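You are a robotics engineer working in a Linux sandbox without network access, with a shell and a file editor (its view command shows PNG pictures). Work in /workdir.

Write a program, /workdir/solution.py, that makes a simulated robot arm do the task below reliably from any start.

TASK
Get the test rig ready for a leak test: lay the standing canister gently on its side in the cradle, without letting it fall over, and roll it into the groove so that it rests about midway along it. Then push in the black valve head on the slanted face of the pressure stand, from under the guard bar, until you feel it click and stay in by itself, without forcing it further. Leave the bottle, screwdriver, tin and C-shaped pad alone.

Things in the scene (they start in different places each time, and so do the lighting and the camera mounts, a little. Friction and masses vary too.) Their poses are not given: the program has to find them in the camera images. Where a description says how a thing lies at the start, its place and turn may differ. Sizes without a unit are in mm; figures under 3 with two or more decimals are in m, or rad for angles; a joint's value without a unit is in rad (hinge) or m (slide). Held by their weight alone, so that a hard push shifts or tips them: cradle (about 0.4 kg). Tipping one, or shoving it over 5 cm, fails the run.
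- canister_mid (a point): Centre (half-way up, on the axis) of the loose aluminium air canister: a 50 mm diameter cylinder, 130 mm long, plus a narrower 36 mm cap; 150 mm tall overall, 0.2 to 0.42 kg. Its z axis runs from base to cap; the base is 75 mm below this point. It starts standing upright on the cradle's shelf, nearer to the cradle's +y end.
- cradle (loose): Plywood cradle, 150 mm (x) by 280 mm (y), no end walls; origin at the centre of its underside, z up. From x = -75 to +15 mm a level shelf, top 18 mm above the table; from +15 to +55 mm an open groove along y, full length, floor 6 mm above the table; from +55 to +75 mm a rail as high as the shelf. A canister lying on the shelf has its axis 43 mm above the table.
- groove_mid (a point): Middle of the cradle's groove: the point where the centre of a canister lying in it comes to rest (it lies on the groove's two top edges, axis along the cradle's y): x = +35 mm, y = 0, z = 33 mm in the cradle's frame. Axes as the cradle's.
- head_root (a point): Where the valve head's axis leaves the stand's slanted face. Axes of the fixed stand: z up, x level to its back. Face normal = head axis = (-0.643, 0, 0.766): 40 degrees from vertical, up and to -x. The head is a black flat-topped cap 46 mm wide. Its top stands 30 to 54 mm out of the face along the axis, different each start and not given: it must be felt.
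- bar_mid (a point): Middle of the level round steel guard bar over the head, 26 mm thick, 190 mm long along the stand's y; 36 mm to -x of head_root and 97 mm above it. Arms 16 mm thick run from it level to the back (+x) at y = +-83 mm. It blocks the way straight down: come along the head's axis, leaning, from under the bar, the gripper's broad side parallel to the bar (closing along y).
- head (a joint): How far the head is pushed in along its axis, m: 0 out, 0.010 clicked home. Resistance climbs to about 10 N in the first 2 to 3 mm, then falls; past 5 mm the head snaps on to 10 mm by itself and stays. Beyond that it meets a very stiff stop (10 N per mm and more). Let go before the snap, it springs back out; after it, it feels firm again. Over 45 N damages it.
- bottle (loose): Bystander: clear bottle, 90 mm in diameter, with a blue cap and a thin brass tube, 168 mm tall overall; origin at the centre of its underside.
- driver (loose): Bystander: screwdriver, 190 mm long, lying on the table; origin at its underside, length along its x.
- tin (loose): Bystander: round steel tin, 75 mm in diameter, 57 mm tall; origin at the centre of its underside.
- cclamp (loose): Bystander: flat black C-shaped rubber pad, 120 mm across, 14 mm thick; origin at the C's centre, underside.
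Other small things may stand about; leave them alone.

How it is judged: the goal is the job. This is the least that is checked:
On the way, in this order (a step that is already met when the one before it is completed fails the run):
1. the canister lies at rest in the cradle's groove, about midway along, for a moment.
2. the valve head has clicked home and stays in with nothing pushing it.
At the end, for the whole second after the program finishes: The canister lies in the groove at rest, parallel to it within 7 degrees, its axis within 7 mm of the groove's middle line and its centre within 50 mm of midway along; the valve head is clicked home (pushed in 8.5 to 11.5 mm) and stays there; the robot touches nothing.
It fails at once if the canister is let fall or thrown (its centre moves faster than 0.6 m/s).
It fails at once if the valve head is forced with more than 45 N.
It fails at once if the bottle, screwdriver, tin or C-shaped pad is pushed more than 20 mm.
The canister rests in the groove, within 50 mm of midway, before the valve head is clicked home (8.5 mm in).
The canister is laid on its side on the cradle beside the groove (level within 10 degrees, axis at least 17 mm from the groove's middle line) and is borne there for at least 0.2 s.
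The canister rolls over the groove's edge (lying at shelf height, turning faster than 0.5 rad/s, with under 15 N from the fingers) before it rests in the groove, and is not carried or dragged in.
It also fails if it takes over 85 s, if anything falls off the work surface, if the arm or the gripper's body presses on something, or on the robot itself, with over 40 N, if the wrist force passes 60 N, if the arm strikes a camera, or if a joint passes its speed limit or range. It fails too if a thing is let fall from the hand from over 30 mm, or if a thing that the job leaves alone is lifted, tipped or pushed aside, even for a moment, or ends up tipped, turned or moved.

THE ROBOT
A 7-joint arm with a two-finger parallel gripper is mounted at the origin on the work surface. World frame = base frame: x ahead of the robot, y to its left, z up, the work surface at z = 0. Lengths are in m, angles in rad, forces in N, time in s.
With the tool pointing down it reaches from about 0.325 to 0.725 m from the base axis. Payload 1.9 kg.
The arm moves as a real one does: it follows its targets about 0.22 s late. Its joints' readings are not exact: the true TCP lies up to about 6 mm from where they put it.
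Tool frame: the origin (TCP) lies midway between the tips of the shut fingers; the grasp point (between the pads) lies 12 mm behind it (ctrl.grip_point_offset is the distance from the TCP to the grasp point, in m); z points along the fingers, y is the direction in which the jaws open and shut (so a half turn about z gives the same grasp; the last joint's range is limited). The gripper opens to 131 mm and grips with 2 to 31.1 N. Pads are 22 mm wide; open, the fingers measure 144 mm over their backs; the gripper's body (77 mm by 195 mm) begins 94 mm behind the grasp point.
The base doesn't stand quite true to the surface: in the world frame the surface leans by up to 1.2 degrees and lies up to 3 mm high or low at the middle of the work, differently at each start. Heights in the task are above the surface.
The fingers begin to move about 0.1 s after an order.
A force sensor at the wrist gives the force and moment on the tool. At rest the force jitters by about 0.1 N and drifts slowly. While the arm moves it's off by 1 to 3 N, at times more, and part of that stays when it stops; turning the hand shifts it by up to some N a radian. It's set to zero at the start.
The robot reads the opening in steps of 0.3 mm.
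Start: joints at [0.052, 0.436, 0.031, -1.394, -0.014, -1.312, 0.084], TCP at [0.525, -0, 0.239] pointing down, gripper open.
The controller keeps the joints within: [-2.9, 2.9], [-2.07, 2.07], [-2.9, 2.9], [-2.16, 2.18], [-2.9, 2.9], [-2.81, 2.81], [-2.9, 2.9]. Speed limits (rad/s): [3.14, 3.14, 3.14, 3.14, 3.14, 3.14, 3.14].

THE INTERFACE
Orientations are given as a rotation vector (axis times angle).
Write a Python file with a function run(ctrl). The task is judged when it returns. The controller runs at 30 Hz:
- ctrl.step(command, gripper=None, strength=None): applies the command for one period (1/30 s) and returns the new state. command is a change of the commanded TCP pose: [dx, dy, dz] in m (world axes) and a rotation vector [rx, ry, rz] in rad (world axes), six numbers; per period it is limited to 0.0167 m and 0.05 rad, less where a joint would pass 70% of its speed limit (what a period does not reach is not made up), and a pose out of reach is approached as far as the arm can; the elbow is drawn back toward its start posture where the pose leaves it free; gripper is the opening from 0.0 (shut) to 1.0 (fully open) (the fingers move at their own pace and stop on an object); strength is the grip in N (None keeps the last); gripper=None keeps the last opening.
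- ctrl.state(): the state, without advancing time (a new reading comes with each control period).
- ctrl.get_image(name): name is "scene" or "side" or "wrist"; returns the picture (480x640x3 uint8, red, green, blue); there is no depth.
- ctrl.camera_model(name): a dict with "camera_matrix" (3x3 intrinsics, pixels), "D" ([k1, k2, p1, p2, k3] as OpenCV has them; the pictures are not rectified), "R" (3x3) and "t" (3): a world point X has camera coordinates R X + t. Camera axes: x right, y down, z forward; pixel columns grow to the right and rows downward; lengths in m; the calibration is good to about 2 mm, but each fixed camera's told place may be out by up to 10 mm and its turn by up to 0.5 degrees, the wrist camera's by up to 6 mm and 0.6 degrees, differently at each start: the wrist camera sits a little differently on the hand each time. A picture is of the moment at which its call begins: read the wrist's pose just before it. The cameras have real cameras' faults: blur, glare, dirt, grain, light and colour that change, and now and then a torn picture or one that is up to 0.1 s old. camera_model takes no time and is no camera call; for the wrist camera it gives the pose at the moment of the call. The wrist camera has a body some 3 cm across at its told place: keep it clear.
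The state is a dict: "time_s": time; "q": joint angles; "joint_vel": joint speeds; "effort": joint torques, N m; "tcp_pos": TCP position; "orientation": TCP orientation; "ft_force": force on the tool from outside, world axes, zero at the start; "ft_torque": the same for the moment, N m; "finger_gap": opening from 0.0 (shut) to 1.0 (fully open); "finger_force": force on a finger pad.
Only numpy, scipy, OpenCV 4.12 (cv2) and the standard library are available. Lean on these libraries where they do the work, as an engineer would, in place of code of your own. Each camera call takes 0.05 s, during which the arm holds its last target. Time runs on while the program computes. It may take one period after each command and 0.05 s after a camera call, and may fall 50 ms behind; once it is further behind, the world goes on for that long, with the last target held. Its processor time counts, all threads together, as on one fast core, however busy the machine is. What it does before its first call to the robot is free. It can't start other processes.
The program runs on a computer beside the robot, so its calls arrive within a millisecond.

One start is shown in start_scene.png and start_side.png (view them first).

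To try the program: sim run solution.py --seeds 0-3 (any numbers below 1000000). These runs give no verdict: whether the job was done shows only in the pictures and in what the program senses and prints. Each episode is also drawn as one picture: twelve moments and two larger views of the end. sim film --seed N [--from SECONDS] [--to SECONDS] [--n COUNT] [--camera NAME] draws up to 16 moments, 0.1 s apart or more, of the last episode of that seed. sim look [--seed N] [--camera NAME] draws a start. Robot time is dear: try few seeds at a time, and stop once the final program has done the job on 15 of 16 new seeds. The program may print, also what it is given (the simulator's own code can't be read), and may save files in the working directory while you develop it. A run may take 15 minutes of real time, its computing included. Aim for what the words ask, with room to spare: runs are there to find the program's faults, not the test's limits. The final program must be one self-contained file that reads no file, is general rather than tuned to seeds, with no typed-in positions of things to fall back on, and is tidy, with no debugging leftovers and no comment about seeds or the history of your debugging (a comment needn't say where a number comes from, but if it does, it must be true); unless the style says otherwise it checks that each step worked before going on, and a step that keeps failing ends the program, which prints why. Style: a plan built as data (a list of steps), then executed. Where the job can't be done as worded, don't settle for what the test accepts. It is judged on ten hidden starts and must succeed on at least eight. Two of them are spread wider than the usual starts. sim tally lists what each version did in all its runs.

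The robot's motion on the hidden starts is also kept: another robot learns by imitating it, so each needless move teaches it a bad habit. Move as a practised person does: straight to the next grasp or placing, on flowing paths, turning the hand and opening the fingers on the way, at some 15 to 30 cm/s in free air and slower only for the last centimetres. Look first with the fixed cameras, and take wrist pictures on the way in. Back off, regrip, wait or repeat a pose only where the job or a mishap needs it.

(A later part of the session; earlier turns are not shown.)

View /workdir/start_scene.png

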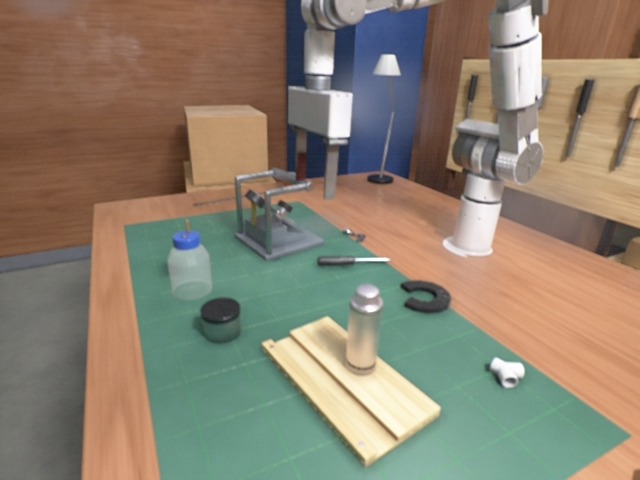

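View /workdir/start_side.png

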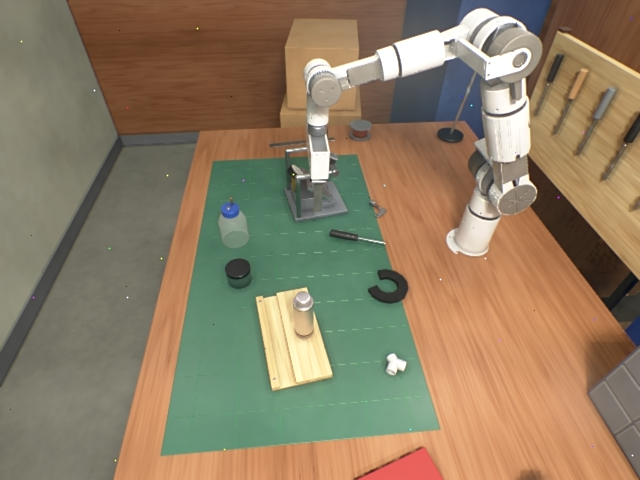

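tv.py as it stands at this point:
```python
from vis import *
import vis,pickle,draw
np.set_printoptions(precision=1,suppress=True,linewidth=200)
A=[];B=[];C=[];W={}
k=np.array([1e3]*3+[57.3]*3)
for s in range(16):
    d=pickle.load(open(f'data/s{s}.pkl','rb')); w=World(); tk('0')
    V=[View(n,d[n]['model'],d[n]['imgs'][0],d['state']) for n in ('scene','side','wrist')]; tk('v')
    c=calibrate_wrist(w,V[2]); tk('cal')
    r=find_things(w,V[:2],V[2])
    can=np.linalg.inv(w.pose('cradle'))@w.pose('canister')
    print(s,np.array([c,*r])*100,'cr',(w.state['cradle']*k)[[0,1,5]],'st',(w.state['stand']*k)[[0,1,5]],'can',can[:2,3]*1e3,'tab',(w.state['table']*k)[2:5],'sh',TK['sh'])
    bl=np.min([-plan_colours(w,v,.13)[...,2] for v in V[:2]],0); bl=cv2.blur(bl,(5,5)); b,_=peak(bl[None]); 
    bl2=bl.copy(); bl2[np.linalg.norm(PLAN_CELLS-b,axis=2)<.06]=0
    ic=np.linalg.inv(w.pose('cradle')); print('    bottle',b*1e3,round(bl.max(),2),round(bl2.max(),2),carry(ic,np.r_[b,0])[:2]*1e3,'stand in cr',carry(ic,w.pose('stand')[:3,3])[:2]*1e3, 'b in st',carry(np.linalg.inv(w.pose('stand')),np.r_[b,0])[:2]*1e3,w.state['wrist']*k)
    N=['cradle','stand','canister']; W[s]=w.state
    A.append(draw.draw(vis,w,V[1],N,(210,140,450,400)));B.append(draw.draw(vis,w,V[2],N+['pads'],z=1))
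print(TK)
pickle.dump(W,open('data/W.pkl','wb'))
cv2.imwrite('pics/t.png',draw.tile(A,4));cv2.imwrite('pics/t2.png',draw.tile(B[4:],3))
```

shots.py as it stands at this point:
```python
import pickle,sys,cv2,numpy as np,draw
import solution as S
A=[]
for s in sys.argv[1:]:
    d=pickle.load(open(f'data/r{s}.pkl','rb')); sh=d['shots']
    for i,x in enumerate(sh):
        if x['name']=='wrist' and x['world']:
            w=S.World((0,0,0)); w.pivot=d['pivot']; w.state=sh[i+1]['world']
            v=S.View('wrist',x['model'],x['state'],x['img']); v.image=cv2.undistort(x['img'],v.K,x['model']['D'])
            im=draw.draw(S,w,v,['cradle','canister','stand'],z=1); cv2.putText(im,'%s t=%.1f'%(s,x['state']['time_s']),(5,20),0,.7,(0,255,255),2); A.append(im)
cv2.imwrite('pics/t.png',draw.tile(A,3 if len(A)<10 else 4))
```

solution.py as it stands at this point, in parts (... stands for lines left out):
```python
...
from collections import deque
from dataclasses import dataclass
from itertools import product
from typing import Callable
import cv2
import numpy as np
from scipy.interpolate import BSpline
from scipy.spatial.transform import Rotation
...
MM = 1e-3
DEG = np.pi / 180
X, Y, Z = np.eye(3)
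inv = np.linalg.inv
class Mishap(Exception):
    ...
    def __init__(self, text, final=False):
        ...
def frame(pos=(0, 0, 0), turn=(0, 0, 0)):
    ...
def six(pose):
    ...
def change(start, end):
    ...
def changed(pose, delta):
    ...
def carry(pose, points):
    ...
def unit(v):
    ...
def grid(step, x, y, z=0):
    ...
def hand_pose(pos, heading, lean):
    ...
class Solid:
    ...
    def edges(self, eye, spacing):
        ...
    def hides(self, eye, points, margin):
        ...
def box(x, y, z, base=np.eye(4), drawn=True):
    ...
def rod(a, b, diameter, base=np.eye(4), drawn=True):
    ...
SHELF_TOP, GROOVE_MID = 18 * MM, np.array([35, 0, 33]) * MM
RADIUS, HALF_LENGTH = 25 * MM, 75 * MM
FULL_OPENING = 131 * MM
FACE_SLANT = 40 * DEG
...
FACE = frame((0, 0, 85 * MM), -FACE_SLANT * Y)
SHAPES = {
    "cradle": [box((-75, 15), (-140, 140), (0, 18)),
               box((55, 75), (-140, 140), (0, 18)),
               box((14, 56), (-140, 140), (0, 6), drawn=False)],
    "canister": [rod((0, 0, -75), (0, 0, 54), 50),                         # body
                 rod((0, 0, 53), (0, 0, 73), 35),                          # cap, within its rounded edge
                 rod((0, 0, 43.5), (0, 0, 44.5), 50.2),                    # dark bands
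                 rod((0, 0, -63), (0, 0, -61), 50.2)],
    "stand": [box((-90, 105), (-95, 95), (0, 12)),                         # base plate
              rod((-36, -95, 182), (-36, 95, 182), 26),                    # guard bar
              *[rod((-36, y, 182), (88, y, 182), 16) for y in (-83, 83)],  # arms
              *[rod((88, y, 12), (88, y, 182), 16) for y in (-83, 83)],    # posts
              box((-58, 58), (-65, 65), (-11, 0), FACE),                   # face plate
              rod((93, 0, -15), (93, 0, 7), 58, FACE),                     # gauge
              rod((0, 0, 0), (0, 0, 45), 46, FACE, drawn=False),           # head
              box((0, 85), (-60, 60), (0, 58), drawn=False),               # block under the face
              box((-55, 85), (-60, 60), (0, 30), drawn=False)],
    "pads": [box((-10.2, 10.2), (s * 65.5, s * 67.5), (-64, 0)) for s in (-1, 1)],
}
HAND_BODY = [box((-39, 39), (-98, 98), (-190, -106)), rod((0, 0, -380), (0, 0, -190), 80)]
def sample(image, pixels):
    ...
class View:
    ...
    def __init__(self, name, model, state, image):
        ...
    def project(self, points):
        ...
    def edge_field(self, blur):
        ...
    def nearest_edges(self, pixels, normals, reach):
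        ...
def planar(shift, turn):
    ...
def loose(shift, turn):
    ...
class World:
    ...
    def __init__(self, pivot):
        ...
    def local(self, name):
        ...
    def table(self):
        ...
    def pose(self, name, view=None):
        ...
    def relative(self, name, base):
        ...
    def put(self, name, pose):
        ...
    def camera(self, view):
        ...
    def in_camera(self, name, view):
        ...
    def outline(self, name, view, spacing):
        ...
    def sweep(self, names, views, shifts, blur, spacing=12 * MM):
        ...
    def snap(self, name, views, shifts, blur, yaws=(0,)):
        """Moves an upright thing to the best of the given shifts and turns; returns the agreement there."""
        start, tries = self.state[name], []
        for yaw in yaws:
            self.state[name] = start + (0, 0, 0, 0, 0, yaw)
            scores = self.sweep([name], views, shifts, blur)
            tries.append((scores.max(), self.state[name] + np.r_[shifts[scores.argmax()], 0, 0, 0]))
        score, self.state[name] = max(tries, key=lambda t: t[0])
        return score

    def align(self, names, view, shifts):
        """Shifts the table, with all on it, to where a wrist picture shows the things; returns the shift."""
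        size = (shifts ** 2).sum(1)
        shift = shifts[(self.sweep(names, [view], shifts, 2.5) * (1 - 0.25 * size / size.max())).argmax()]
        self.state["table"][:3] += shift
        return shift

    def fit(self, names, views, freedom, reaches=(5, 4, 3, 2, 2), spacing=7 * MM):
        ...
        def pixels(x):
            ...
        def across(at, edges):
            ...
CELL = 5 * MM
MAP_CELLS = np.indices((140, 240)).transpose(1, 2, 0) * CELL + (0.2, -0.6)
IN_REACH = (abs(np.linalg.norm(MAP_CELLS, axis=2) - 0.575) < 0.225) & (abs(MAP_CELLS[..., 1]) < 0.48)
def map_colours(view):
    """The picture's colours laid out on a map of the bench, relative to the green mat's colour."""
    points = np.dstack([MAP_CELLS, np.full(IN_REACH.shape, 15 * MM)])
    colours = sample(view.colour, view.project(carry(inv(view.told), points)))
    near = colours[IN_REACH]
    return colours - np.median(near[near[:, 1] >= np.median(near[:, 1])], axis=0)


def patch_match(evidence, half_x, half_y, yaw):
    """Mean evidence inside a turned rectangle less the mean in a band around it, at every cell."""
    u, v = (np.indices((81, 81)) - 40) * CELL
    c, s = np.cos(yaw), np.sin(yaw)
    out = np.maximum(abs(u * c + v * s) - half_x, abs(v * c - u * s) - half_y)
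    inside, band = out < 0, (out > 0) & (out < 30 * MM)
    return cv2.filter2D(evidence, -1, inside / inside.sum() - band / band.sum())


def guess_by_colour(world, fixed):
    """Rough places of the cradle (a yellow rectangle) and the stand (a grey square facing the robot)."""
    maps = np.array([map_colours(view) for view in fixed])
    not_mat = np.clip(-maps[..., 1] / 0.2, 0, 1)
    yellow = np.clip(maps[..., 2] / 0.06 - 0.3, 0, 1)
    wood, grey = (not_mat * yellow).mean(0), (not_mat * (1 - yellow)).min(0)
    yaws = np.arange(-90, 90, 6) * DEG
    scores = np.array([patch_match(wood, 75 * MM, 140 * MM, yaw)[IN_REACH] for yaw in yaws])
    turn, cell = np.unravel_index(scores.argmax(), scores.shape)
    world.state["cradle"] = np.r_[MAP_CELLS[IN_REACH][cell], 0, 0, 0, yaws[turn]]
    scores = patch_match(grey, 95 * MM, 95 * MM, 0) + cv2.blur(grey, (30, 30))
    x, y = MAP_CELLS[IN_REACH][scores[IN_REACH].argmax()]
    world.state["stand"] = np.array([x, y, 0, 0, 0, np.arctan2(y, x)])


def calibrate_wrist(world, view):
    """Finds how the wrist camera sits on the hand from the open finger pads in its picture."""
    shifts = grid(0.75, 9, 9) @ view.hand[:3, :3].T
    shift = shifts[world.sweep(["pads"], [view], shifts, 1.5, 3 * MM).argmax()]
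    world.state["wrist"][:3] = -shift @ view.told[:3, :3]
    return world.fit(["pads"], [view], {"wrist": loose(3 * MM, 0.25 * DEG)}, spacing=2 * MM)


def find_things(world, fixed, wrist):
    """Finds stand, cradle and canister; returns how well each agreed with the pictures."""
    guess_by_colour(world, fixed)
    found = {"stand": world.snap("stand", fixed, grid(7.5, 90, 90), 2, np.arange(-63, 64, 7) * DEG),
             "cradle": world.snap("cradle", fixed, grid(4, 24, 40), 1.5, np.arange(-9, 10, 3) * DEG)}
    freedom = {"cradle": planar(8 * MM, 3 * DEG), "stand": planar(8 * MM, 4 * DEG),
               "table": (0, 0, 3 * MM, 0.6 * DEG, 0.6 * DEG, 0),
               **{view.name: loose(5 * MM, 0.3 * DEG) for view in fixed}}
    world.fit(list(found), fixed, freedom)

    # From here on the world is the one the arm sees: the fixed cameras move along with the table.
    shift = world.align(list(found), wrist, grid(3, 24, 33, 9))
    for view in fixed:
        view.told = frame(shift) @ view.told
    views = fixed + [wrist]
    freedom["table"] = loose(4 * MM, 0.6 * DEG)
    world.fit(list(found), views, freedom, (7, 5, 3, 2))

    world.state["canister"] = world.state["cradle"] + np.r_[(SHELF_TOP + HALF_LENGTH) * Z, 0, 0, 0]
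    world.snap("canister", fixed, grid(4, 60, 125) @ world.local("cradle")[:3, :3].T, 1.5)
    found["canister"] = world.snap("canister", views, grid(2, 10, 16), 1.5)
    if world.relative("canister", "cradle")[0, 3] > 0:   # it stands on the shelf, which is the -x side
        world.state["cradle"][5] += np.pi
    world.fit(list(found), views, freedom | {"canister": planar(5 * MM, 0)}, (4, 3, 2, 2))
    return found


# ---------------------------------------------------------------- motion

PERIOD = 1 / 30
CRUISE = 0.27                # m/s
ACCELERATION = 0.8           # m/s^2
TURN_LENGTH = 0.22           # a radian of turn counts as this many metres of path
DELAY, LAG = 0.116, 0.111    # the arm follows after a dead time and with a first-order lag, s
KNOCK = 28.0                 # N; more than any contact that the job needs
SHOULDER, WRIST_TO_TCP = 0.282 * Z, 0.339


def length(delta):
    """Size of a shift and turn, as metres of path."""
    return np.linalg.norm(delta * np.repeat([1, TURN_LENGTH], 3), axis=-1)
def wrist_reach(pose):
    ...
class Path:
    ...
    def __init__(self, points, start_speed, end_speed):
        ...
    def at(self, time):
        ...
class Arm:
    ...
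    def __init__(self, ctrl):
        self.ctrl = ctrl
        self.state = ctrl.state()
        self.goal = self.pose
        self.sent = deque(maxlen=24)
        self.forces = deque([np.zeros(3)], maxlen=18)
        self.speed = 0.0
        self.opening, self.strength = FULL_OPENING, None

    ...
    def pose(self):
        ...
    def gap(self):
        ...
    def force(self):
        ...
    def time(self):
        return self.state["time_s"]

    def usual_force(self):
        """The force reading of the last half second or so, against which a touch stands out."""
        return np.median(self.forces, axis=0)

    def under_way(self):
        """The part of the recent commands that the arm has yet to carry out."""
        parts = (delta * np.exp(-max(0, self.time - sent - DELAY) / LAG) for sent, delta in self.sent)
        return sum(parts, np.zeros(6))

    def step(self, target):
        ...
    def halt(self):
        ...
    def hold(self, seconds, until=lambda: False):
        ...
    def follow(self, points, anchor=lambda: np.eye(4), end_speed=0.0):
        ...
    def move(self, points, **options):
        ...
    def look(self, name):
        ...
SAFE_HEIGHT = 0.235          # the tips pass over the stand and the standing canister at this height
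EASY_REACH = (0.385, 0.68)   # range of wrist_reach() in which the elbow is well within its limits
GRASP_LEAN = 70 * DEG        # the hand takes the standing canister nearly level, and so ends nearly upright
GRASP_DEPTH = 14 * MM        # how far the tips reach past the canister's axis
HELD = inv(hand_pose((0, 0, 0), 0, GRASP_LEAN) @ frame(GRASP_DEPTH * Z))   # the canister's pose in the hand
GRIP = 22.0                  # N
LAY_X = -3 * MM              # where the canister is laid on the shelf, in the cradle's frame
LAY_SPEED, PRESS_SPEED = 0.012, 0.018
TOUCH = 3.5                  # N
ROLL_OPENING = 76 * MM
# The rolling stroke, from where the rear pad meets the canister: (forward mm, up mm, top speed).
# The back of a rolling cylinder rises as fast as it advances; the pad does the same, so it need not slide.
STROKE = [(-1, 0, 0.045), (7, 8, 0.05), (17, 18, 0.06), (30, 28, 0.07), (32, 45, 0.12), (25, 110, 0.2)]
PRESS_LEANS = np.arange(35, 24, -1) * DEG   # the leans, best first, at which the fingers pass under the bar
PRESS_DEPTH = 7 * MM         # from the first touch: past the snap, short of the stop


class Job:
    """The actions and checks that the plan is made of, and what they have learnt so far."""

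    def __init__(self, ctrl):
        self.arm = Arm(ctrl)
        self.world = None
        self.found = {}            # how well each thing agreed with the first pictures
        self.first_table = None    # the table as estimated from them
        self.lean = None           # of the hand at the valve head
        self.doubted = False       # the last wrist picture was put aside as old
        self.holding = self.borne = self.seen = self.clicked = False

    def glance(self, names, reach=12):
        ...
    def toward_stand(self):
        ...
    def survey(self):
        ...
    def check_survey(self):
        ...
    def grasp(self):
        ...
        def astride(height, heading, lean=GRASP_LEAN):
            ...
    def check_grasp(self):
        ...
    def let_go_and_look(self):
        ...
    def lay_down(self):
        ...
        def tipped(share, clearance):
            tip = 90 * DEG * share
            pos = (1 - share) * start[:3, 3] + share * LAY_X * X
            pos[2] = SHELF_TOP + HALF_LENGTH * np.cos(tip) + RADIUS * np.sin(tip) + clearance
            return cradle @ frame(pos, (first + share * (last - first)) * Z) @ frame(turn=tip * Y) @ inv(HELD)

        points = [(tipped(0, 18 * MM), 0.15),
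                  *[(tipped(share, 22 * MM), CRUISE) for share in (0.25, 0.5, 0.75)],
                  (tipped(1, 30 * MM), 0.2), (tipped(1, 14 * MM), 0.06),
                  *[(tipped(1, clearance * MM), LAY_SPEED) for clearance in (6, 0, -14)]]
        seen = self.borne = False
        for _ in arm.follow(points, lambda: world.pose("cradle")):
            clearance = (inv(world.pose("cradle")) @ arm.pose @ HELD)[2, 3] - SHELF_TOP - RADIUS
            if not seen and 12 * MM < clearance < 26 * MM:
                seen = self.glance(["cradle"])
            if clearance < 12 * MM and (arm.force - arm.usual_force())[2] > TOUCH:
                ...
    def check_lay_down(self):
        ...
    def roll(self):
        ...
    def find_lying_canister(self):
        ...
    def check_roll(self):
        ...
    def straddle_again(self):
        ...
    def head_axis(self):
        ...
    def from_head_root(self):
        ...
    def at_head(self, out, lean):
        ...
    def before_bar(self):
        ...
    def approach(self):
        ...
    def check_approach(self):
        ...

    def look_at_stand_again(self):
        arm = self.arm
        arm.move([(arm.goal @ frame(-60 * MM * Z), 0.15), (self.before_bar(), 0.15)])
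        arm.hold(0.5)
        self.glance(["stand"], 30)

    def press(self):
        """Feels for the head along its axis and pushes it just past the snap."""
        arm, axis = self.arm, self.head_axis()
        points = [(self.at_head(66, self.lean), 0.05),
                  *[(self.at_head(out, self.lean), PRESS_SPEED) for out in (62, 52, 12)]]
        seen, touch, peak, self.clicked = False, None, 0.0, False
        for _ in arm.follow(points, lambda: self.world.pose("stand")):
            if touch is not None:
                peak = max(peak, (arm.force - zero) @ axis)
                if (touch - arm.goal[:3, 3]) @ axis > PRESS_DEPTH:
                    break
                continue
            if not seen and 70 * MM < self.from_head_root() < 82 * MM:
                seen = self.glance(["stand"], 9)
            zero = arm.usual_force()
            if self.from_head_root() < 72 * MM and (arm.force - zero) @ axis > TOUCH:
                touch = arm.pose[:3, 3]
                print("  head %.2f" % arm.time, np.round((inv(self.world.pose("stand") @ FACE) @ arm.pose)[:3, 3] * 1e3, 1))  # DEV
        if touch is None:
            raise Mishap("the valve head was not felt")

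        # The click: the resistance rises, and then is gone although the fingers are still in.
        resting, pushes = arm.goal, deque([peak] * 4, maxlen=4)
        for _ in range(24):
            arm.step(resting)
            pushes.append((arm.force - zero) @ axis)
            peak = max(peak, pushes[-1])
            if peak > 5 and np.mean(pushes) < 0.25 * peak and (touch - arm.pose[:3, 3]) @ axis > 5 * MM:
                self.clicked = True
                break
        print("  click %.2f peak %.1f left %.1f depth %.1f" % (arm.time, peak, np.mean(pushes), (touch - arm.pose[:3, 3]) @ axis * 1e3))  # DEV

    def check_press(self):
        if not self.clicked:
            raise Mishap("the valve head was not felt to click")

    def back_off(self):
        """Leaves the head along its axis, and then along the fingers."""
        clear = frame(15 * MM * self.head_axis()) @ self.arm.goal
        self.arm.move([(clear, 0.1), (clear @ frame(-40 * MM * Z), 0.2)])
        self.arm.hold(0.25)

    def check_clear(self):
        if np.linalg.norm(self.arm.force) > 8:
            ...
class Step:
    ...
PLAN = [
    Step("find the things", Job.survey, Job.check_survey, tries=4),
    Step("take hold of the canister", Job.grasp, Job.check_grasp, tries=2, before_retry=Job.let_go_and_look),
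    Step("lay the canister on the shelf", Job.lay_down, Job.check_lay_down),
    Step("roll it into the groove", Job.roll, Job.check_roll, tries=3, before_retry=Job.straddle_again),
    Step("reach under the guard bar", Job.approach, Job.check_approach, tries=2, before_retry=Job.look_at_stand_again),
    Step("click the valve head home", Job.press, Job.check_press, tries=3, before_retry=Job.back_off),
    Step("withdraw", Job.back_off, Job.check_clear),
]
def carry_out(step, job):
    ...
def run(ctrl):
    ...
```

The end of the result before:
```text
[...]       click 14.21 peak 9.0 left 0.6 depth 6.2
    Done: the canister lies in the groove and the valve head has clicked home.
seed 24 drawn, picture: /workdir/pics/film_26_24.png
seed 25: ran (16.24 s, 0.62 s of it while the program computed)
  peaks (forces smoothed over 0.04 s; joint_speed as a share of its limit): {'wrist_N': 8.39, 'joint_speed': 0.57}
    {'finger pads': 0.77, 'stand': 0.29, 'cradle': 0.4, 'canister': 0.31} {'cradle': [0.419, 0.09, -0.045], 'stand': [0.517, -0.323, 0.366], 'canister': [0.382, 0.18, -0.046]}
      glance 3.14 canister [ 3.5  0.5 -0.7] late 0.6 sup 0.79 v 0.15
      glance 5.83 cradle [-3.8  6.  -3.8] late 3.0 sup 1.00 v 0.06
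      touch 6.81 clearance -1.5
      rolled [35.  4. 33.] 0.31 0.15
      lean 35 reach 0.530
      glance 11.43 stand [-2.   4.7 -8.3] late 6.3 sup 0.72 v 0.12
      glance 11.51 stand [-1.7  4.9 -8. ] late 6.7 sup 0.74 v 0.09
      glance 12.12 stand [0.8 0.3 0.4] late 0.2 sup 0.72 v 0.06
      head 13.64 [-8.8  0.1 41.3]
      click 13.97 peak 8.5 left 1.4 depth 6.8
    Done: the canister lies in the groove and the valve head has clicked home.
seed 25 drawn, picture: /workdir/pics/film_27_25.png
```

```bash
cd /workdir; cat > ends.py <<'E'
import sys,glob,cv2,numpy as np,draw,os
A=[]
for s in sys.argv[1:]:
    f=max(glob.glob(f'pics/film_*_{s}.png'),key=os.path.getmtime); im=cv2.imread(f)[675:]
    a=np.hstack([cv2.resize(im[:,:600],(400,300),interpolation=cv2.INTER_AREA),cv2.resize(im[130:380,790:1040],(300,300),interpolation=cv2.INTER_CUBIC)]); cv2.putText(a,s,(410,25),0,.8,(0,255,255),2); A.append(a)
cv2.imwrite('pics/t2.png',draw.tile(A,3))
E
cat > held.py <<'E'
import pickle,cv2,numpy as np,copy,sys,draw
import solution as S
from solution import *
np.set_printoptions(precision=1,suppress=True);A=[]
for s in sys.argv[1:]:
    d=pickle.load(open(f'data/r{s}.pkl','rb')); sh=d['shots']; L=d['log']
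    I=[i for i,x in enumerate(sh) if x['name']=='wrist' and x['world']]
    i=[i for i in I if abs(sh[i]['state']['finger_gap']*131-50)<2][0]; x=sh[i]
    w=World((0,0,0)); w.pivot=d['pivot']; w.state=copy.deepcopy(sh[i]['world']); v=View('wrist',x['model'],x['state'],sh[i-1]['img'])
    g=sh[i-1]; vg=View('wrist',g['model'],g['state'],g['img']); vg.image=cv2.undistort(g['img'],vg.K,g['model']['D']); A.append(draw.draw(S,w,vg,['cradle','canister'],(100,150,540,480),z=2)[::1,::1])
    v=View('wrist',x['model'],x['state'],x['img']); w.put('canister',v.hand@HELD); w.snap('canister',[v],grid(1.5,6,12,6),1.5); w.fit(['canister'],[v],{'canister':loose(3*MM,1*DEG)},spacing=3*MM)
    t=np.array([l['time_s'] for l in L]);F=np.array([l['ft_force'] for l in L]);G=np.array([l['finger_gap']*131 for l in L]);ff=np.array([l['finger_force'] for l in L])
    k0=np.argmax(G<52); k1=k0+np.argmax(G[k0:]>53); r=slice(k1+3,k1+45); c=np.where(ff[r]>.02)[0]
    print(s,'held',six(inv(v.hand@HELD)@w.pose('canister'))*[1e3,1e3,1e3,57,57,57],'Fgrasp',np.abs(F[k0-3:k0+6]).max(0),'Fset',np.abs(F[k1-8:k1]).max(0),'roll F',np.abs(F[r]).max(0),'pad %.1f'%ff[r].max(),'contact after %.2f s for %.2f'%((c[0]+3)/30,(c[-1]-c[0])/30) if len(c) else 'none')
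cv2.imwrite('pics/t.png',cv2.resize(draw.tile(A,3),None,fx=.75,fy=.75,interpolation=cv2.INTER_AREA))
E
python3 ends.py 20 21 22 23 24 25; python3 held.py 20 21 22 23 24 25
```

View /workdir/pics/t2.png

View /workdir/pics/t.png

```text
20 held [-0.  -0.6 -5.  -0.1  0.4  0.1] Fgrasp [3.1 3.2 4.9] Fset [2.3 1.4 4.9] roll F [1.8 2.  1.1] pad 0.1 contact after 0.63 s for 0.37
21 held [-1.2 -2.2  3.1  0.1 -0.  -0. ] Fgrasp [2.  1.7 3. ] Fset [1.3 1.1 3.3] roll F [1.1 1.2 1.6] pad 0.8 contact after 0.57 s for 0.43
22 held [ 0.7 -0.2 -1.  -0.3  0.2  0.1] Fgrasp [3.  1.  3.1] Fset [1.3 0.8 3.7] roll F [1.1 0.8 1.4] pad 0.3 contact after 0.60 s for 0.43
23 held [ 0.9 -0.9 -7.3  0.4 -0.2 -0. ] Fgrasp [2.1 1.1 4.6] Fset [3.1 3.2 3.8] roll F [3.8 2.3 1.6] pad 0.8 contact after 0.60 s for 0.47
24 held [ 3.7 -0.3 -3.1  0.2  0.1 -0. ] Fgrasp [3.4 0.5 1.1] Fset [1.4 1.  2.7] roll F [1.3 1.4 1.6] pad 0.3 contact after 0.60 s for 0.43
25 held [ 0.7 -0.  -3.8 -0.3 -0.3  0.1] Fgrasp [1.9 0.8 1.7] Fset [2.  0.8 7. ] roll F [1.4 1.  1.4] pad 0.6 contact after 0.53 s for 0.50
```

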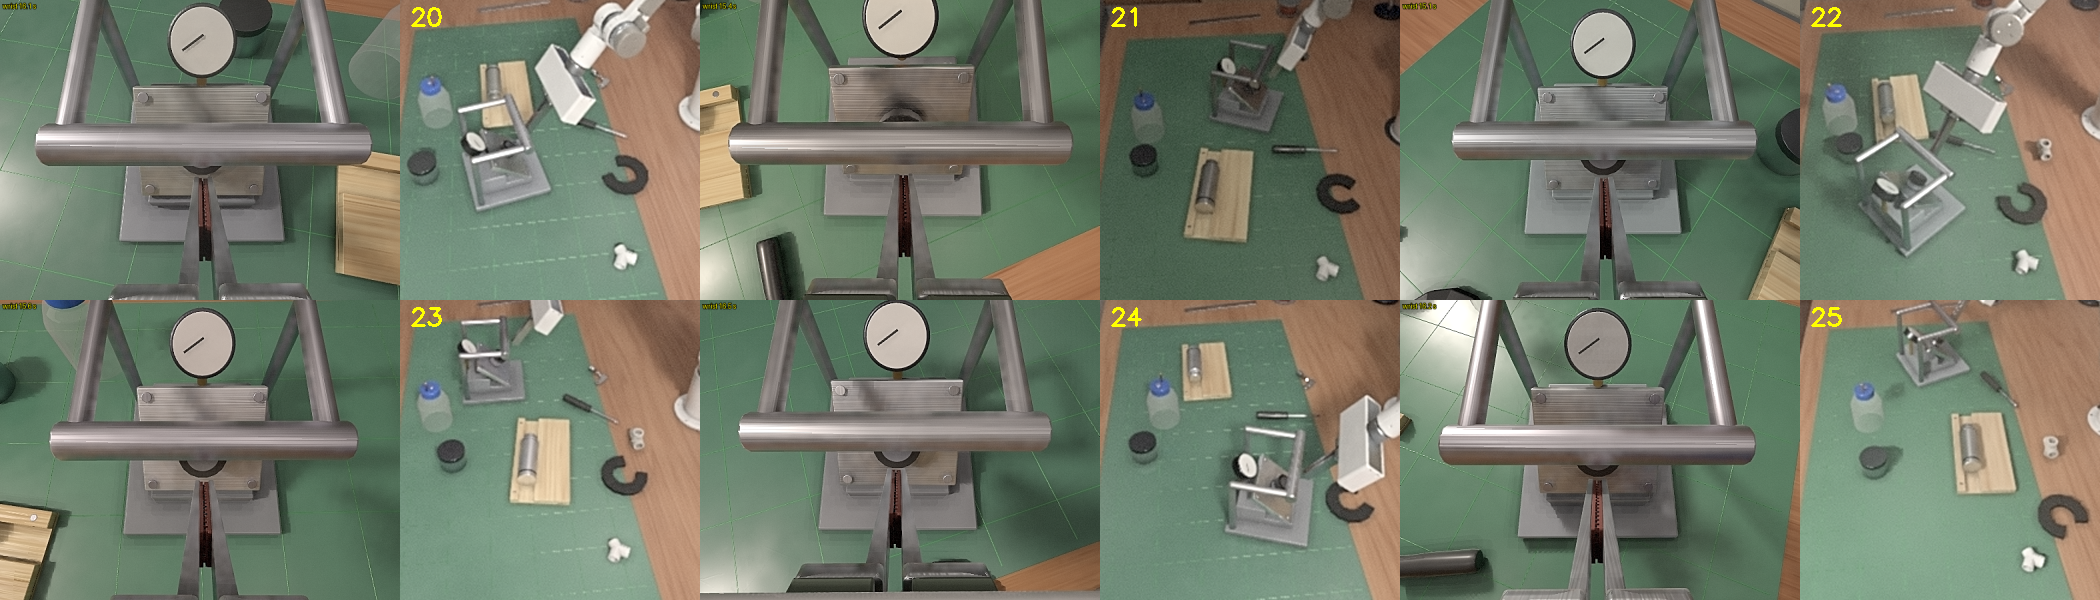

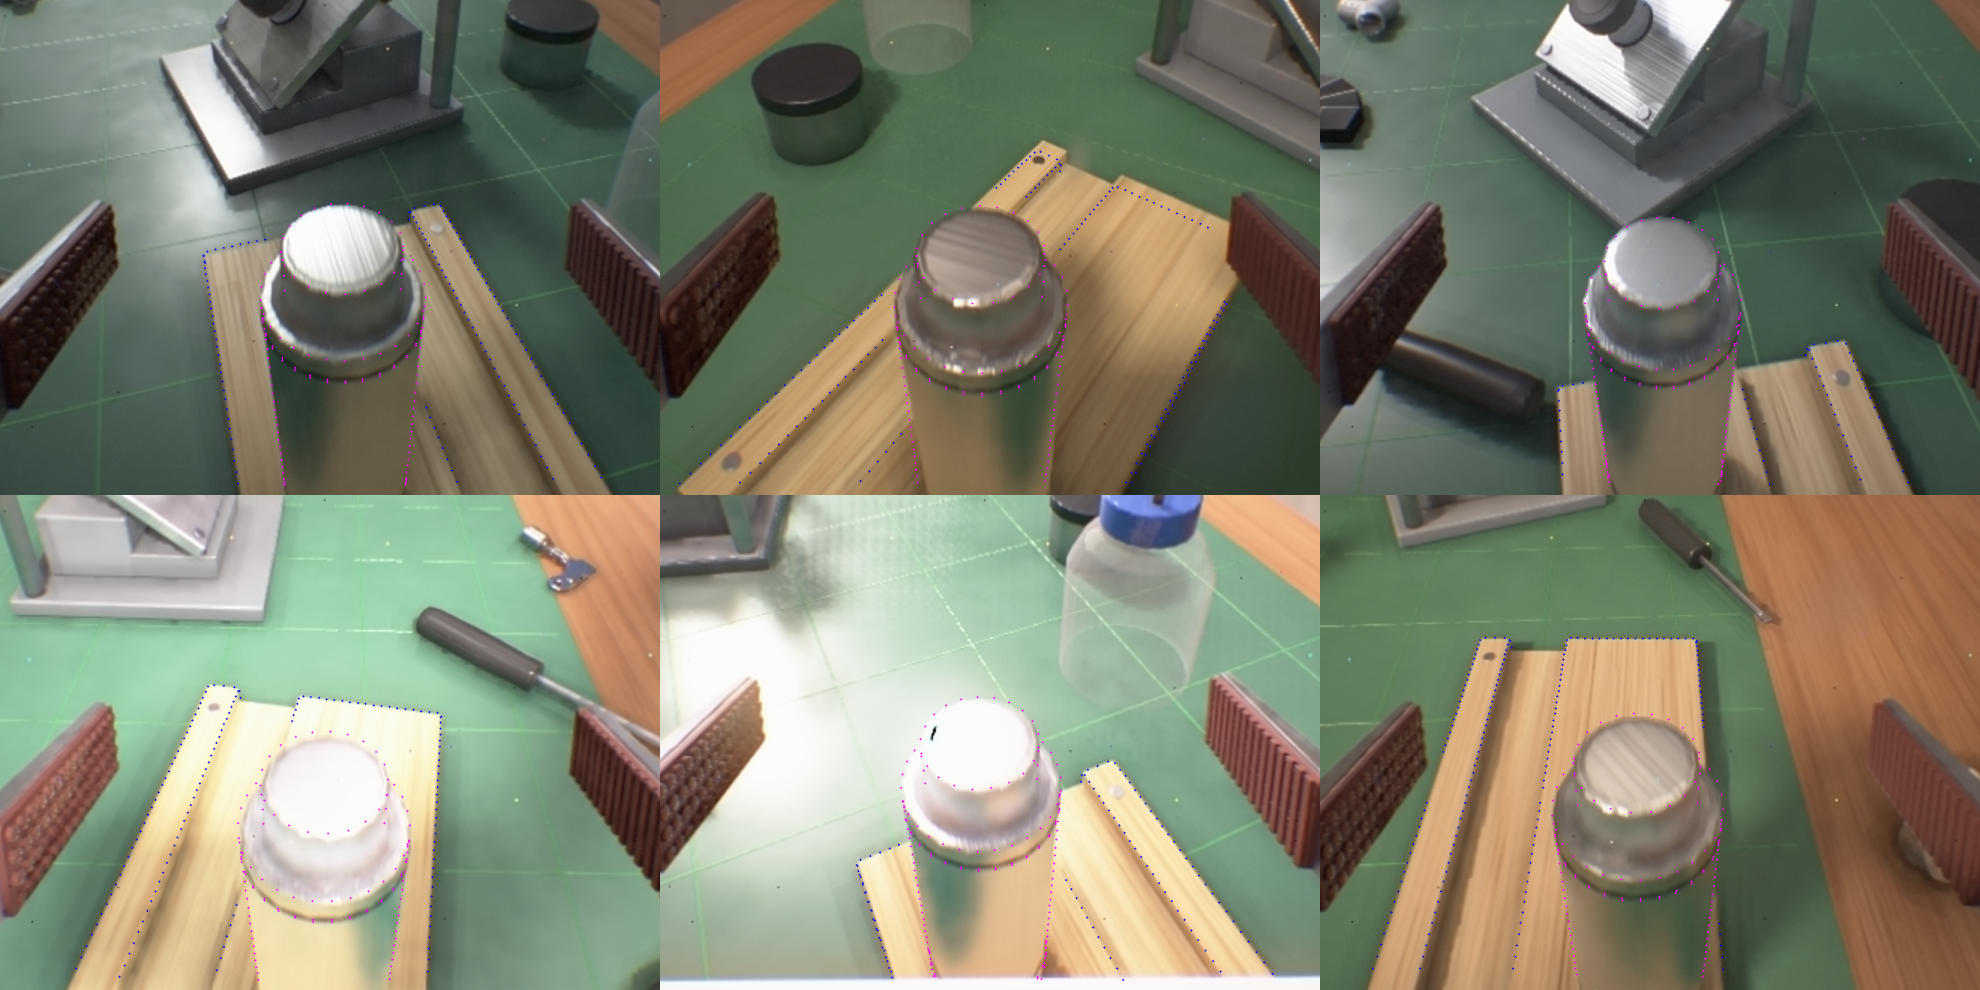

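```bash
cd /workdir; cat > stress.py <<'E'
import pickle,glob,numpy as np,cv2,sys
import solution as S
from solution import *
from multiprocessing import Pool
np.set_printoptions(precision=2,suppress=True,linewidth=200)
def load(f):
    d=pickle.load(open(f,'rb'))
    if 'shots' in d: return [(x['name'],x['model'],x['state'],x['img']) for x in d['shots'][:3]]
    return [(n,d[n]['model'],d['state'],d[n]['imgs'][1]) for n in('scene','side','wrist')]
def solve(D):
    V=[View(*x) for x in D]; w=World(V[2].hand[:3,3]*(1,1,0)); p=calibrate_wrist(w,V[2]); guess_by_colour(w,V[:2]); g=[w.state[n][:2].copy() for n in('cradle','stand')]
    w.state.pop('cradle');w.state.pop('stand')
    f=find_things(w,V[:2],V[2]); return w,np.array([p,*f.values()]),[np.abs(a-w.state[n][:2]).max()*1e3 for a,n in zip(g,('cradle','stand'))],V
def aug(im,r):
    x=(im/255.)**2.2*np.exp(r.uniform(-1.1,.6))*np.exp(r.normal(size=3)*.12)
    yy,xx=np.indices(im.shape[:2]); x=x+r.uniform(0,.2)*np.exp(-((xx-r.uniform(150,450))**2+(yy-r.uniform(150,400))**2)/2/80**2)[...,None]
    x=cv2.GaussianBlur(np.clip(x,0,1)**(1/2.2)*255,(0,0),r.uniform(.1,1)); return np.clip(x+r.normal(size=x.shape)*r.uniform(0,7),0,255).astype('u1')
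def one(f):
    D=load(f); w,sc,g,V=solve(D); out=[]; r=np.random.default_rng(len(f)+int(f[6:-4]))
    bl=np.min([-sample(v.colour,v.project(carry(inv(w.camera(v)),np.dstack([MAP_CELLS,np.full(IN_REACH.shape,.13)]))))[...,2] for v in V[:2]],0)
    bl=cv2.blur(bl,(5,5))*(MAP_CELLS[...,0]>.6)*(abs(MAP_CELLS[...,1])<.3); b=MAP_CELLS[np.unravel_index(bl.argmax(),bl.shape)]; b=carry(inv(w.pose('cradle')),np.r_[b,0])[:2]*1e3; b[1]*=np.sign(w.relative('stand','cradle')[1,3])
    for k in range(6):
        w2,s2,g2,_=solve([(a,b_,c,aug(i,r)) for a,b_,c,i in D])
        e=[np.linalg.norm(w2.pose(n)[:3,3]-w.pose(n)[:3,3])*1e3 for n in('cradle','stand','canister')]; out.append(np.r_[e,s2,g2])
    out=np.array(out); return f'{f[5:-4]:4} {sc} guess {np.round(g)} bottle {b.round()} | err {out[:,:3].max(0).round()} n_bad {(out[:,:3].max(1)>10).sum()} minscore {out[:,3:7].min(0)} guess {out[:,7:].max(0).round()}'
if __name__=='__main__':
    for l in Pool(4).map(one,sorted(glob.glob('data/s[0-9]*.pkl')+glob.glob('data/r[0-9][0-9]*.pkl'))): print(l)
E
OMP_NUM_THREADS=1 python3 stress.py
```

```text
r11  [0.63 0.3  0.41 0.35] guess [11. 18.] bottle [254.  96.] | err [1. 1. 1.] n_bad 0 minscore [0.57 0.23 0.35 0.29] guess [19. 18.]
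r20  [0.52 0.3  0.25 0.25] guess [33. 26.] bottle [210.  96.] | err [4. 5. 4.] n_bad 0 minscore [0.47 0.23 0.19 0.18] guess [36. 25.]
r21  [0.5  0.25 0.34 0.27] guess [ 4. 16.] bottle [240. 173.] | err [  2. 328.   3.] n_bad 2 minscore [0.46 0.08 0.3  0.21] guess [  5. 105.]
r22  [0.67 0.32 0.42 0.35] guess [17. 13.] bottle [177.  80.] | err [1. 4. 2.] n_bad 0 minscore [0.6  0.2  0.33 0.28] guess [22. 36.]
r23  [0.5  0.34 0.44 0.3 ] guess [7. 5.] bottle [313. 111.] | err [4. 4. 4.] n_bad 0 minscore [0.47 0.18 0.35 0.24] guess [22. 17.]
r24  [0.71 0.35 0.28 0.28] guess [36.  9.] bottle [132. 232.] | err [6. 3. 2.] n_bad 0 minscore [0.56 0.25 0.2  0.22] guess [33. 13.]
r25  [0.77 0.29 0.4  0.31] guess [ 5. 28.] bottle [332. 107.] | err [2. 3. 3.] n_bad 0 minscore [0.67 0.17 0.34 0.22] guess [ 9. 29.]
s0   [0.5  0.31 0.42 0.35] guess [ 4. 10.] bottle [256. 298.] | err [2. 2. 2.] n_bad 0 minscore [0.41 0.23 0.35 0.26] guess [ 5. 18.]
s1   [0.77 0.32 0.27 0.26] guess [ 3. 10.] bottle [211.  36.] | err [ 2.  3. 54.] n_bad 1 minscore [0.57 0.22 0.21 0.07] guess [ 8. 10.]
s10  [0.62 0.34 0.42 0.3 ] guess [ 9. 19.] bottle [308.  62.] | err [2. 3. 2.] n_bad 0 minscore [0.4  0.22 0.36 0.24] guess [11. 25.]
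s11  [0.63 0.3  0.41 0.37] guess [16. 20.] bottle [254.  96.] | err [1. 2. 1.] n_bad 0 minscore [0.55 0.23 0.35 0.31] guess [17. 24.]
s12  [0.64 0.33 0.36 0.19] guess [ 9. 12.] bottle [289. 210.] | err [1. 1. 2.] n_bad 0 minscore [0.59 0.17 0.28 0.13] guess [ 8. 21.]
s13  [0.56 0.41 0.42 0.25] guess [10.  8.] bottle [257. 134.] | err [1. 2. 3.] n_bad 0 minscore [0.53 0.25 0.31 0.14] guess [18. 13.]
s14  [0.64 0.33 0.35 0.29] guess [8. 8.] bottle [236.  47.] | err [3. 3. 3.] n_bad 0 minscore [0.6  0.26 0.27 0.22] guess [13.  8.]
s15  [0.61 0.28 0.4  0.31] guess [10. 23.] bottle [355. 131.] | err [2. 7. 2.] n_bad 0 minscore [0.57 0.14 0.24 0.21] guess [10. 26.]
s2   [0.6  0.32 0.38 0.34] guess [ 7. 20.] bottle [245. 148.] | err [2. 2. 2.] n_bad 0 minscore [0.56 0.24 0.33 0.3 ] guess [27. 20.]
s3   [0.51 0.37 0.38 0.18] guess [ 9. 14.] bottle [-237.  244.] | err [5. 4. 4.] n_bad 0 minscore [0.48 0.28 0.33 0.17] guess [14. 15.]
s4   [0.59 0.28 0.42 0.37] guess [11. 14.] bottle [219. 130.] | err [3. 4. 3.] n_bad 0 minscore [0.45 0.14 0.3  0.26] guess [13. 17.]
s5   [0.74 0.34 0.37 0.3 ] guess [17. 11.] bottle [281. 153.] | err [634.   9. 467.] n_bad 3 minscore [0.65 0.26 0.16 0.05] guess [22. 16.]
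s6   [0.56 0.37 0.48 0.3 ] guess [ 6. 19.] bottle [156. 177.] | err [ 7. 10.  7.] n_bad 0 minscore [0.46 0.22 0.39 0.21] guess [ 9. 74.]
s7   [0.66 0.29 0.33 0.32] guess [31. 14.] bottle [146. 266.] | err [5. 2. 3.] n_bad 0 minscore [0.57 0.2  0.26 0.25] guess [31. 40.]
s8   [0.53 0.34 0.36 0.36] guess [ 5. 16.] bottle [154. 363.] | err [2. 2. 2.] n_bad 0 minscore [0.43 0.19 0.3  0.29] guess [ 9. 21.]
s9   [0.58 0.31 0.4  0.31] guess [23. 32.] bottle [221.  95.] | err [  7. 888.   3.] n_bad 1 minscore [0.53 0.07 0.25 0.2 ] guess [26. 91.]
```

```bash
cd /workdir; python3 - <<'E'
s=open('solution.py').read()
a=s.index("def patch_match(");b=s.index("def calibrate_wrist(")
s=s[:a]+'''def patch_match(evidence, half_x, half_y, yaw, penalty):
    """Mean evidence inside a turned rectangle less a multiple of the mean in a band around it, at every cell."""
    u, v = (np.indices((81, 81)) - 40) * CELL
    c, s = np.cos(yaw), np.sin(yaw)
    out = np.maximum(abs(u * c + v * s) - half_x, abs(v * c - u * s) - half_y)
    inside, band = out < 0, (out > 0) & (out < 30 * MM)
    return cv2.filter2D(evidence, -1, inside / inside.sum() - penalty * band / band.sum())


def guess_by_colour(fixed):
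    """A rough pose for the cradle (a yellow rectangle), and a few for the stand (a square facing the robot)."""
    maps = np.array([map_colours(view) for view in fixed])
    not_mat = np.clip(-maps[..., 1] / 0.2, 0, 1)
    wood = (not_mat * np.clip(maps[..., 2] / 0.06 - 0.3, 0, 1)).mean(0)
    grey = (not_mat * np.clip(1.7 - maps[..., 2] / 0.1, 0, 1)).min(0)
    cells, yaws = MAP_CELLS[IN_REACH], np.arange(-90, 90, 6) * DEG
    scores = np.array([patch_match(wood, 75 * MM, 140 * MM, yaw, 1.7)[IN_REACH] for yaw in yaws])
    turn, cell = np.unravel_index(scores.argmax(), scores.shape)
    cradle = np.r_[cells[cell], 0, 0, 0, yaws[turn]]
    scores = patch_match(grey, 95 * MM, 95 * MM, 0, 0.5)[IN_REACH]
    stands, taken, clearing = [], cradle[:2], 0.2
    for _ in range(3):
        scores[np.linalg.norm(cells - taken, axis=1) < clearing] = -np.inf
        taken, clearing = cells[scores.argmax()], 0.13
        stands.append(np.r_[taken, 0, 0, 0, np.arctan2(taken[1], taken[0])])
    return cradle, stands


'''+s[b:]
s=s.replace('''    guess_by_colour(world, fixed)
    found = {"stand": world.snap("stand", fixed, grid(7.5, 90, 90), 2, np.arange(-63, 64, 7) * DEG),
             "cradle": world.snap("cradle", fixed, grid(4, 24, 40), 1.5, np.arange(-9, 10, 3) * DEG)}
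''','''    world.state["cradle"], stands = guess_by_colour(fixed)
    turns = np.arange(-63, 64, 7) * DEG
    found = {"stand": world.best_of("stand", stands, lambda: world.snap("stand", fixed, grid(7.5, 90, 90), 2, turns), 0.2),
             "cradle": world.snap("cradle", fixed, grid(4, 28, 52), 1.5, np.arange(-9, 10, 3) * DEG)}
''')
a=s.index('    world.state["canister"] = world.state["cradle"] +');b=s.index('    if world.relative("canister", "cradle")')
s=s[:a]+'''    def search_canister():
        world.snap("canister", fixed, grid(4, 60, 44) @ cradle[:3, :3].T, 1.5)
        return world.snap("canister", views, grid(2, 10, 16), 1.5)

    cradle = world.local("cradle")
    thirds = [six(cradle @ frame((0, y * MM, SHELF_TOP + HALF_LENGTH))) for y in (-80, 0, 80)]
    found["canister"] = world.best_of("canister", thirds, search_canister)
'''+s[b:]
s=s.replace('''    def align(self,''','''    def best_of(self, name, starts, search, enough=np.inf):
        """Runs a search for a thing from one start after another and keeps the best; returns its score."""
        tries = []
        for start in starts:
            self.state[name] = start
            tries.append((search(), self.state[name]))
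            if tries[-1][0] > enough:
                break
        score, self.state[name] = max(tries, key=lambda t: t[0])
        return score

    def align(self,''')
s=s.replace('''        start, tries = self.state[name], []
        for yaw in yaws:
            self.state[name] = start + (0, 0, 0, 0, 0, yaw)
            scores = self.sweep([name], views, shifts, blur)
            tries.append((scores.max(), self.state[name] + np.r_[shifts[scores.argmax()], 0, 0, 0]))
        score, self.state[name] = max(tries, key=lambda t: t[0])
        return score
''','''        def shift():
            scores = self.sweep([name], views, shifts, blur)
            self.state[name] = self.state[name] + np.r_[shifts[scores.argmax()], 0, 0, 0]
            return scores.max()

        return self.best_of(name, [self.state[name] + (0, 0, 0, 0, 0, yaw) for yaw in yaws], shift)
''')
# touch sensing
s=s.replace('''    def under_way(self):''','''    def touched(self, direction):
        """Whether the last two readings both show a new push in the given direction."""
        return min((self.forces[i] - self.usual_force()) @ direction for i in (-1, -2)) > TOUCH

    def under_way(self):''').replace("deque([np.zeros(3)], maxlen=18)","deque([self.force] * 2, maxlen=18)")
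s=s.replace("TOUCH = 3.5                  # N\n","").replace("KNOCK = 28.0 ","TOUCH = 3.0                  # N; above the sensor's error in slow motion\nKNOCK = 28.0 ")
s=s.replace("(arm.force - arm.usual_force())[2] > TOUCH","arm.touched(Z)")
s=s.replace("PRESS_DEPTH = 7 * MM         # from the first touch: past the snap, short of the stop","PRESS_DEPTH = 6.5 * MM       # from where the touch is felt, about 1 mm in: past the snap, short of the stop\nFIRM = 16.0                  # N; more than the head resists before it snaps")
a=s.index("    def press(self):");b=s.index("    def check_press(self):")
s=s[:a]+'''    def press(self):
        """Feels for the head along its axis and pushes it just past the snap."""
        arm, axis = self.arm, self.head_axis()
        points = [(self.at_head(66, self.lean), 0.05),
                  *[(self.at_head(out, self.lean), PRESS_SPEED) for out in (62, 52, 12)]]
        motion = arm.follow(points, lambda: self.world.pose("stand"))
        seen = self.clicked = False
        for _ in motion:
            if not seen and 70 * MM < self.from_head_root() < 82 * MM:
                seen = self.glance(["stand"], 9)
            if self.from_head_root() < 72 * MM and arm.touched(axis):
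                break
        else:
            raise Mishap("the valve head was not felt")
        touch, zero = arm.pose[:3, 3], arm.usual_force()
        print("  head %.2f" % arm.time, np.round((inv(self.world.pose("stand") @ FACE) @ arm.pose)[:3, 3] * 1e3, 1))  # DEV
        self.touches.append(touch)

        def depth(pose):
            return (touch - pose[:3, 3]) @ axis

        resting, pushes = None, []
        while len(pushes) < 45 and not self.clicked:
            if resting is None and depth(arm.goal) < PRESS_DEPTH:
                next(motion, None)
            else:
                resting = arm.goal if resting is None else resting
                arm.step(resting)
            pushes.append((arm.force - zero) @ axis)
            if pushes[-1] > FIRM:
                arm.halt()
                # Firm well below where it was first felt: an earlier try has clicked it home.
                self.clicked = (self.touches[0] - touch) @ axis > 7 * MM
                return
            # The click: the resistance has risen, and is gone although the fingers are still in.
            self.clicked = max(pushes) > 5 and np.mean(pushes[-4:]) < 0.25 * max(pushes) and depth(arm.pose) > 5 * MM
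        print("  click %.2f peak %.1f left %.1f depth %.1f" % (arm.time, max(pushes), np.mean(pushes[-4:]), depth(arm.pose) * 1e3))  # DEV

'''+s[b:]
s=s.replace('''        self.doubted = False ''','''        self.touches = []          # where the valve head was felt, try by try
        self.doubted = False ''')
open('solution.py','w').write(s)
s=open('stress.py').read()
s=s.replace("""guess_by_colour(w,V[:2]); g=[w.state[n][:2].copy() for n in('cradle','stand')]
    w.state.pop('cradle');w.state.pop('stand')""","a,b=guess_by_colour(V[:2]); g=[a[:2],b[0][:2]]").replace("range(6)","range(12)")
open('stress.py','w').write(s)
E
OMP_NUM_THREADS=1 python3 stress.py
```

```text
r11  [0.63 0.28 0.41 0.35] guess [14. 19.] bottle [254.  96.] | err [2. 3. 2.] n_bad 0 minscore [0.5  0.19 0.31 0.26] guess [18. 27.]
r20  [0.52 0.3  0.22 0.25] guess [42. 13.] bottle [210.  96.] | err [3. 5. 3.] n_bad 0 minscore [0.47 0.23 0.18 0.18] guess [36. 18.]
r21  [0.5  0.25 0.34 0.27] guess [4. 4.] bottle [240. 173.] | err [3. 3. 4.] n_bad 0 minscore [0.46 0.16 0.3  0.21] guess [  3. 111.]
r22  [0.67 0.32 0.42 0.35] guess [17. 18.] bottle [177.  80.] | err [2. 5. 3.] n_bad 0 minscore [0.5  0.21 0.32 0.28] guess [31. 30.]
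r23  [0.5  0.34 0.44 0.3 ] guess [7. 5.] bottle [313. 111.] | err [10. 11.  9.] n_bad 1 minscore [0.45 0.16 0.35 0.23] guess [33. 15.]
r24  [0.71 0.36 0.28 0.28] guess [36. 11.] bottle [132. 232.] | err [6. 4. 2.] n_bad 0 minscore [0.56 0.24 0.2  0.22] guess [35. 28.]
r25  [0.77 0.29 0.4  0.31] guess [ 5. 23.] bottle [332. 107.] | err [4. 4. 3.] n_bad 0 minscore [0.61 0.17 0.33 0.22] guess [  9. 315.]
s0   [0.5  0.31 0.42 0.35] guess [ 4. 10.] bottle [256. 298.] | err [3. 3. 8.] n_bad 0 minscore [0.41 0.22 0.34 0.26] guess [20. 11.]
s1   [0.77 0.31 0.28 0.24] guess [2. 3.] bottle [211.  36.] | err [8. 3. 3.] n_bad 0 minscore [0.57 0.19 0.21 0.13] guess [ 8. 12.]
s10  [0.62 0.34 0.42 0.3 ] guess [ 9. 19.] bottle [308.  62.] | err [2. 2. 2.] n_bad 0 minscore [0.4  0.21 0.36 0.23] guess [11. 21.]
s11  [0.63 0.28 0.41 0.36] guess [31. 21.] bottle [253.  91.] | err [2. 3. 2.] n_bad 0 minscore [0.51 0.19 0.31 0.28] guess [31. 24.]
s12  [0.64 0.33 0.36 0.19] guess [13. 11.] bottle [289. 210.] | err [2. 1. 8.] n_bad 0 minscore [0.57 0.17 0.28 0.14] guess [12. 17.]
s13  [0.56 0.41 0.4  0.25] guess [18.  8.] bottle [257. 134.] | err [2. 2. 3.] n_bad 0 minscore [0.51 0.25 0.3  0.14] guess [ 23. 720.]
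s14  [0.64 0.33 0.34 0.3 ] guess [13.  8.] bottle [236.  47.] | err [3. 3. 3.] n_bad 0 minscore [0.6  0.26 0.27 0.2 ] guess [15.  8.]
s15  [0.61 0.28 0.4  0.31] guess [ 7. 18.] bottle [355. 130.] | err [ 5. 13.  3.] n_bad 1 minscore [0.57 0.12 0.24 0.2 ] guess [11. 23.]
s2   [0.6  0.32 0.38 0.34] guess [ 7. 10.] bottle [245. 148.] | err [2. 2. 2.] n_bad 0 minscore [0.55 0.23 0.33 0.29] guess [35. 85.]
s3   [0.51 0.36 0.37 0.25] guess [15. 14.] bottle [236. 243.] | err [5. 3. 2.] n_bad 0 minscore [0.47 0.2  0.29 0.19] guess [18. 14.]
s4   [0.59 0.28 0.42 0.37] guess [11.  9.] bottle [219. 130.] | err [2. 3. 2.] n_bad 0 minscore [0.45 0.14 0.3  0.26] guess [44. 15.]
s5   [0.74 0.33 0.34 0.3 ] guess [18.  5.] bottle [281. 153.] | err [2. 3. 2.] n_bad 0 minscore [0.65 0.24 0.27 0.2 ] guess [22.  8.]
s6   [0.56 0.36 0.48 0.3 ] guess [ 6. 15.] bottle [156. 178.] | err [5. 7. 5.] n_bad 0 minscore [0.43 0.14 0.27 0.14] guess [12. 99.]
s7   [0.66 0.3  0.33 0.32] guess [31.  9.] bottle [146. 266.] | err [6. 3. 2.] n_bad 0 minscore [0.57 0.2  0.26 0.25] guess [31. 11.]
s8   [0.53 0.34 0.36 0.36] guess [3. 9.] bottle [154. 363.] | err [2. 2. 2.] n_bad 0 minscore [0.43 0.19 0.3  0.27] guess [11. 13.]
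s9   [0.58 0.31 0.4  0.29] guess [25. 25.] bottle [221.  99.] | err [ 19. 809.  35.] n_bad 1 minscore [0.53 0.07 0.25 0.15] guess [29. 60.]
```

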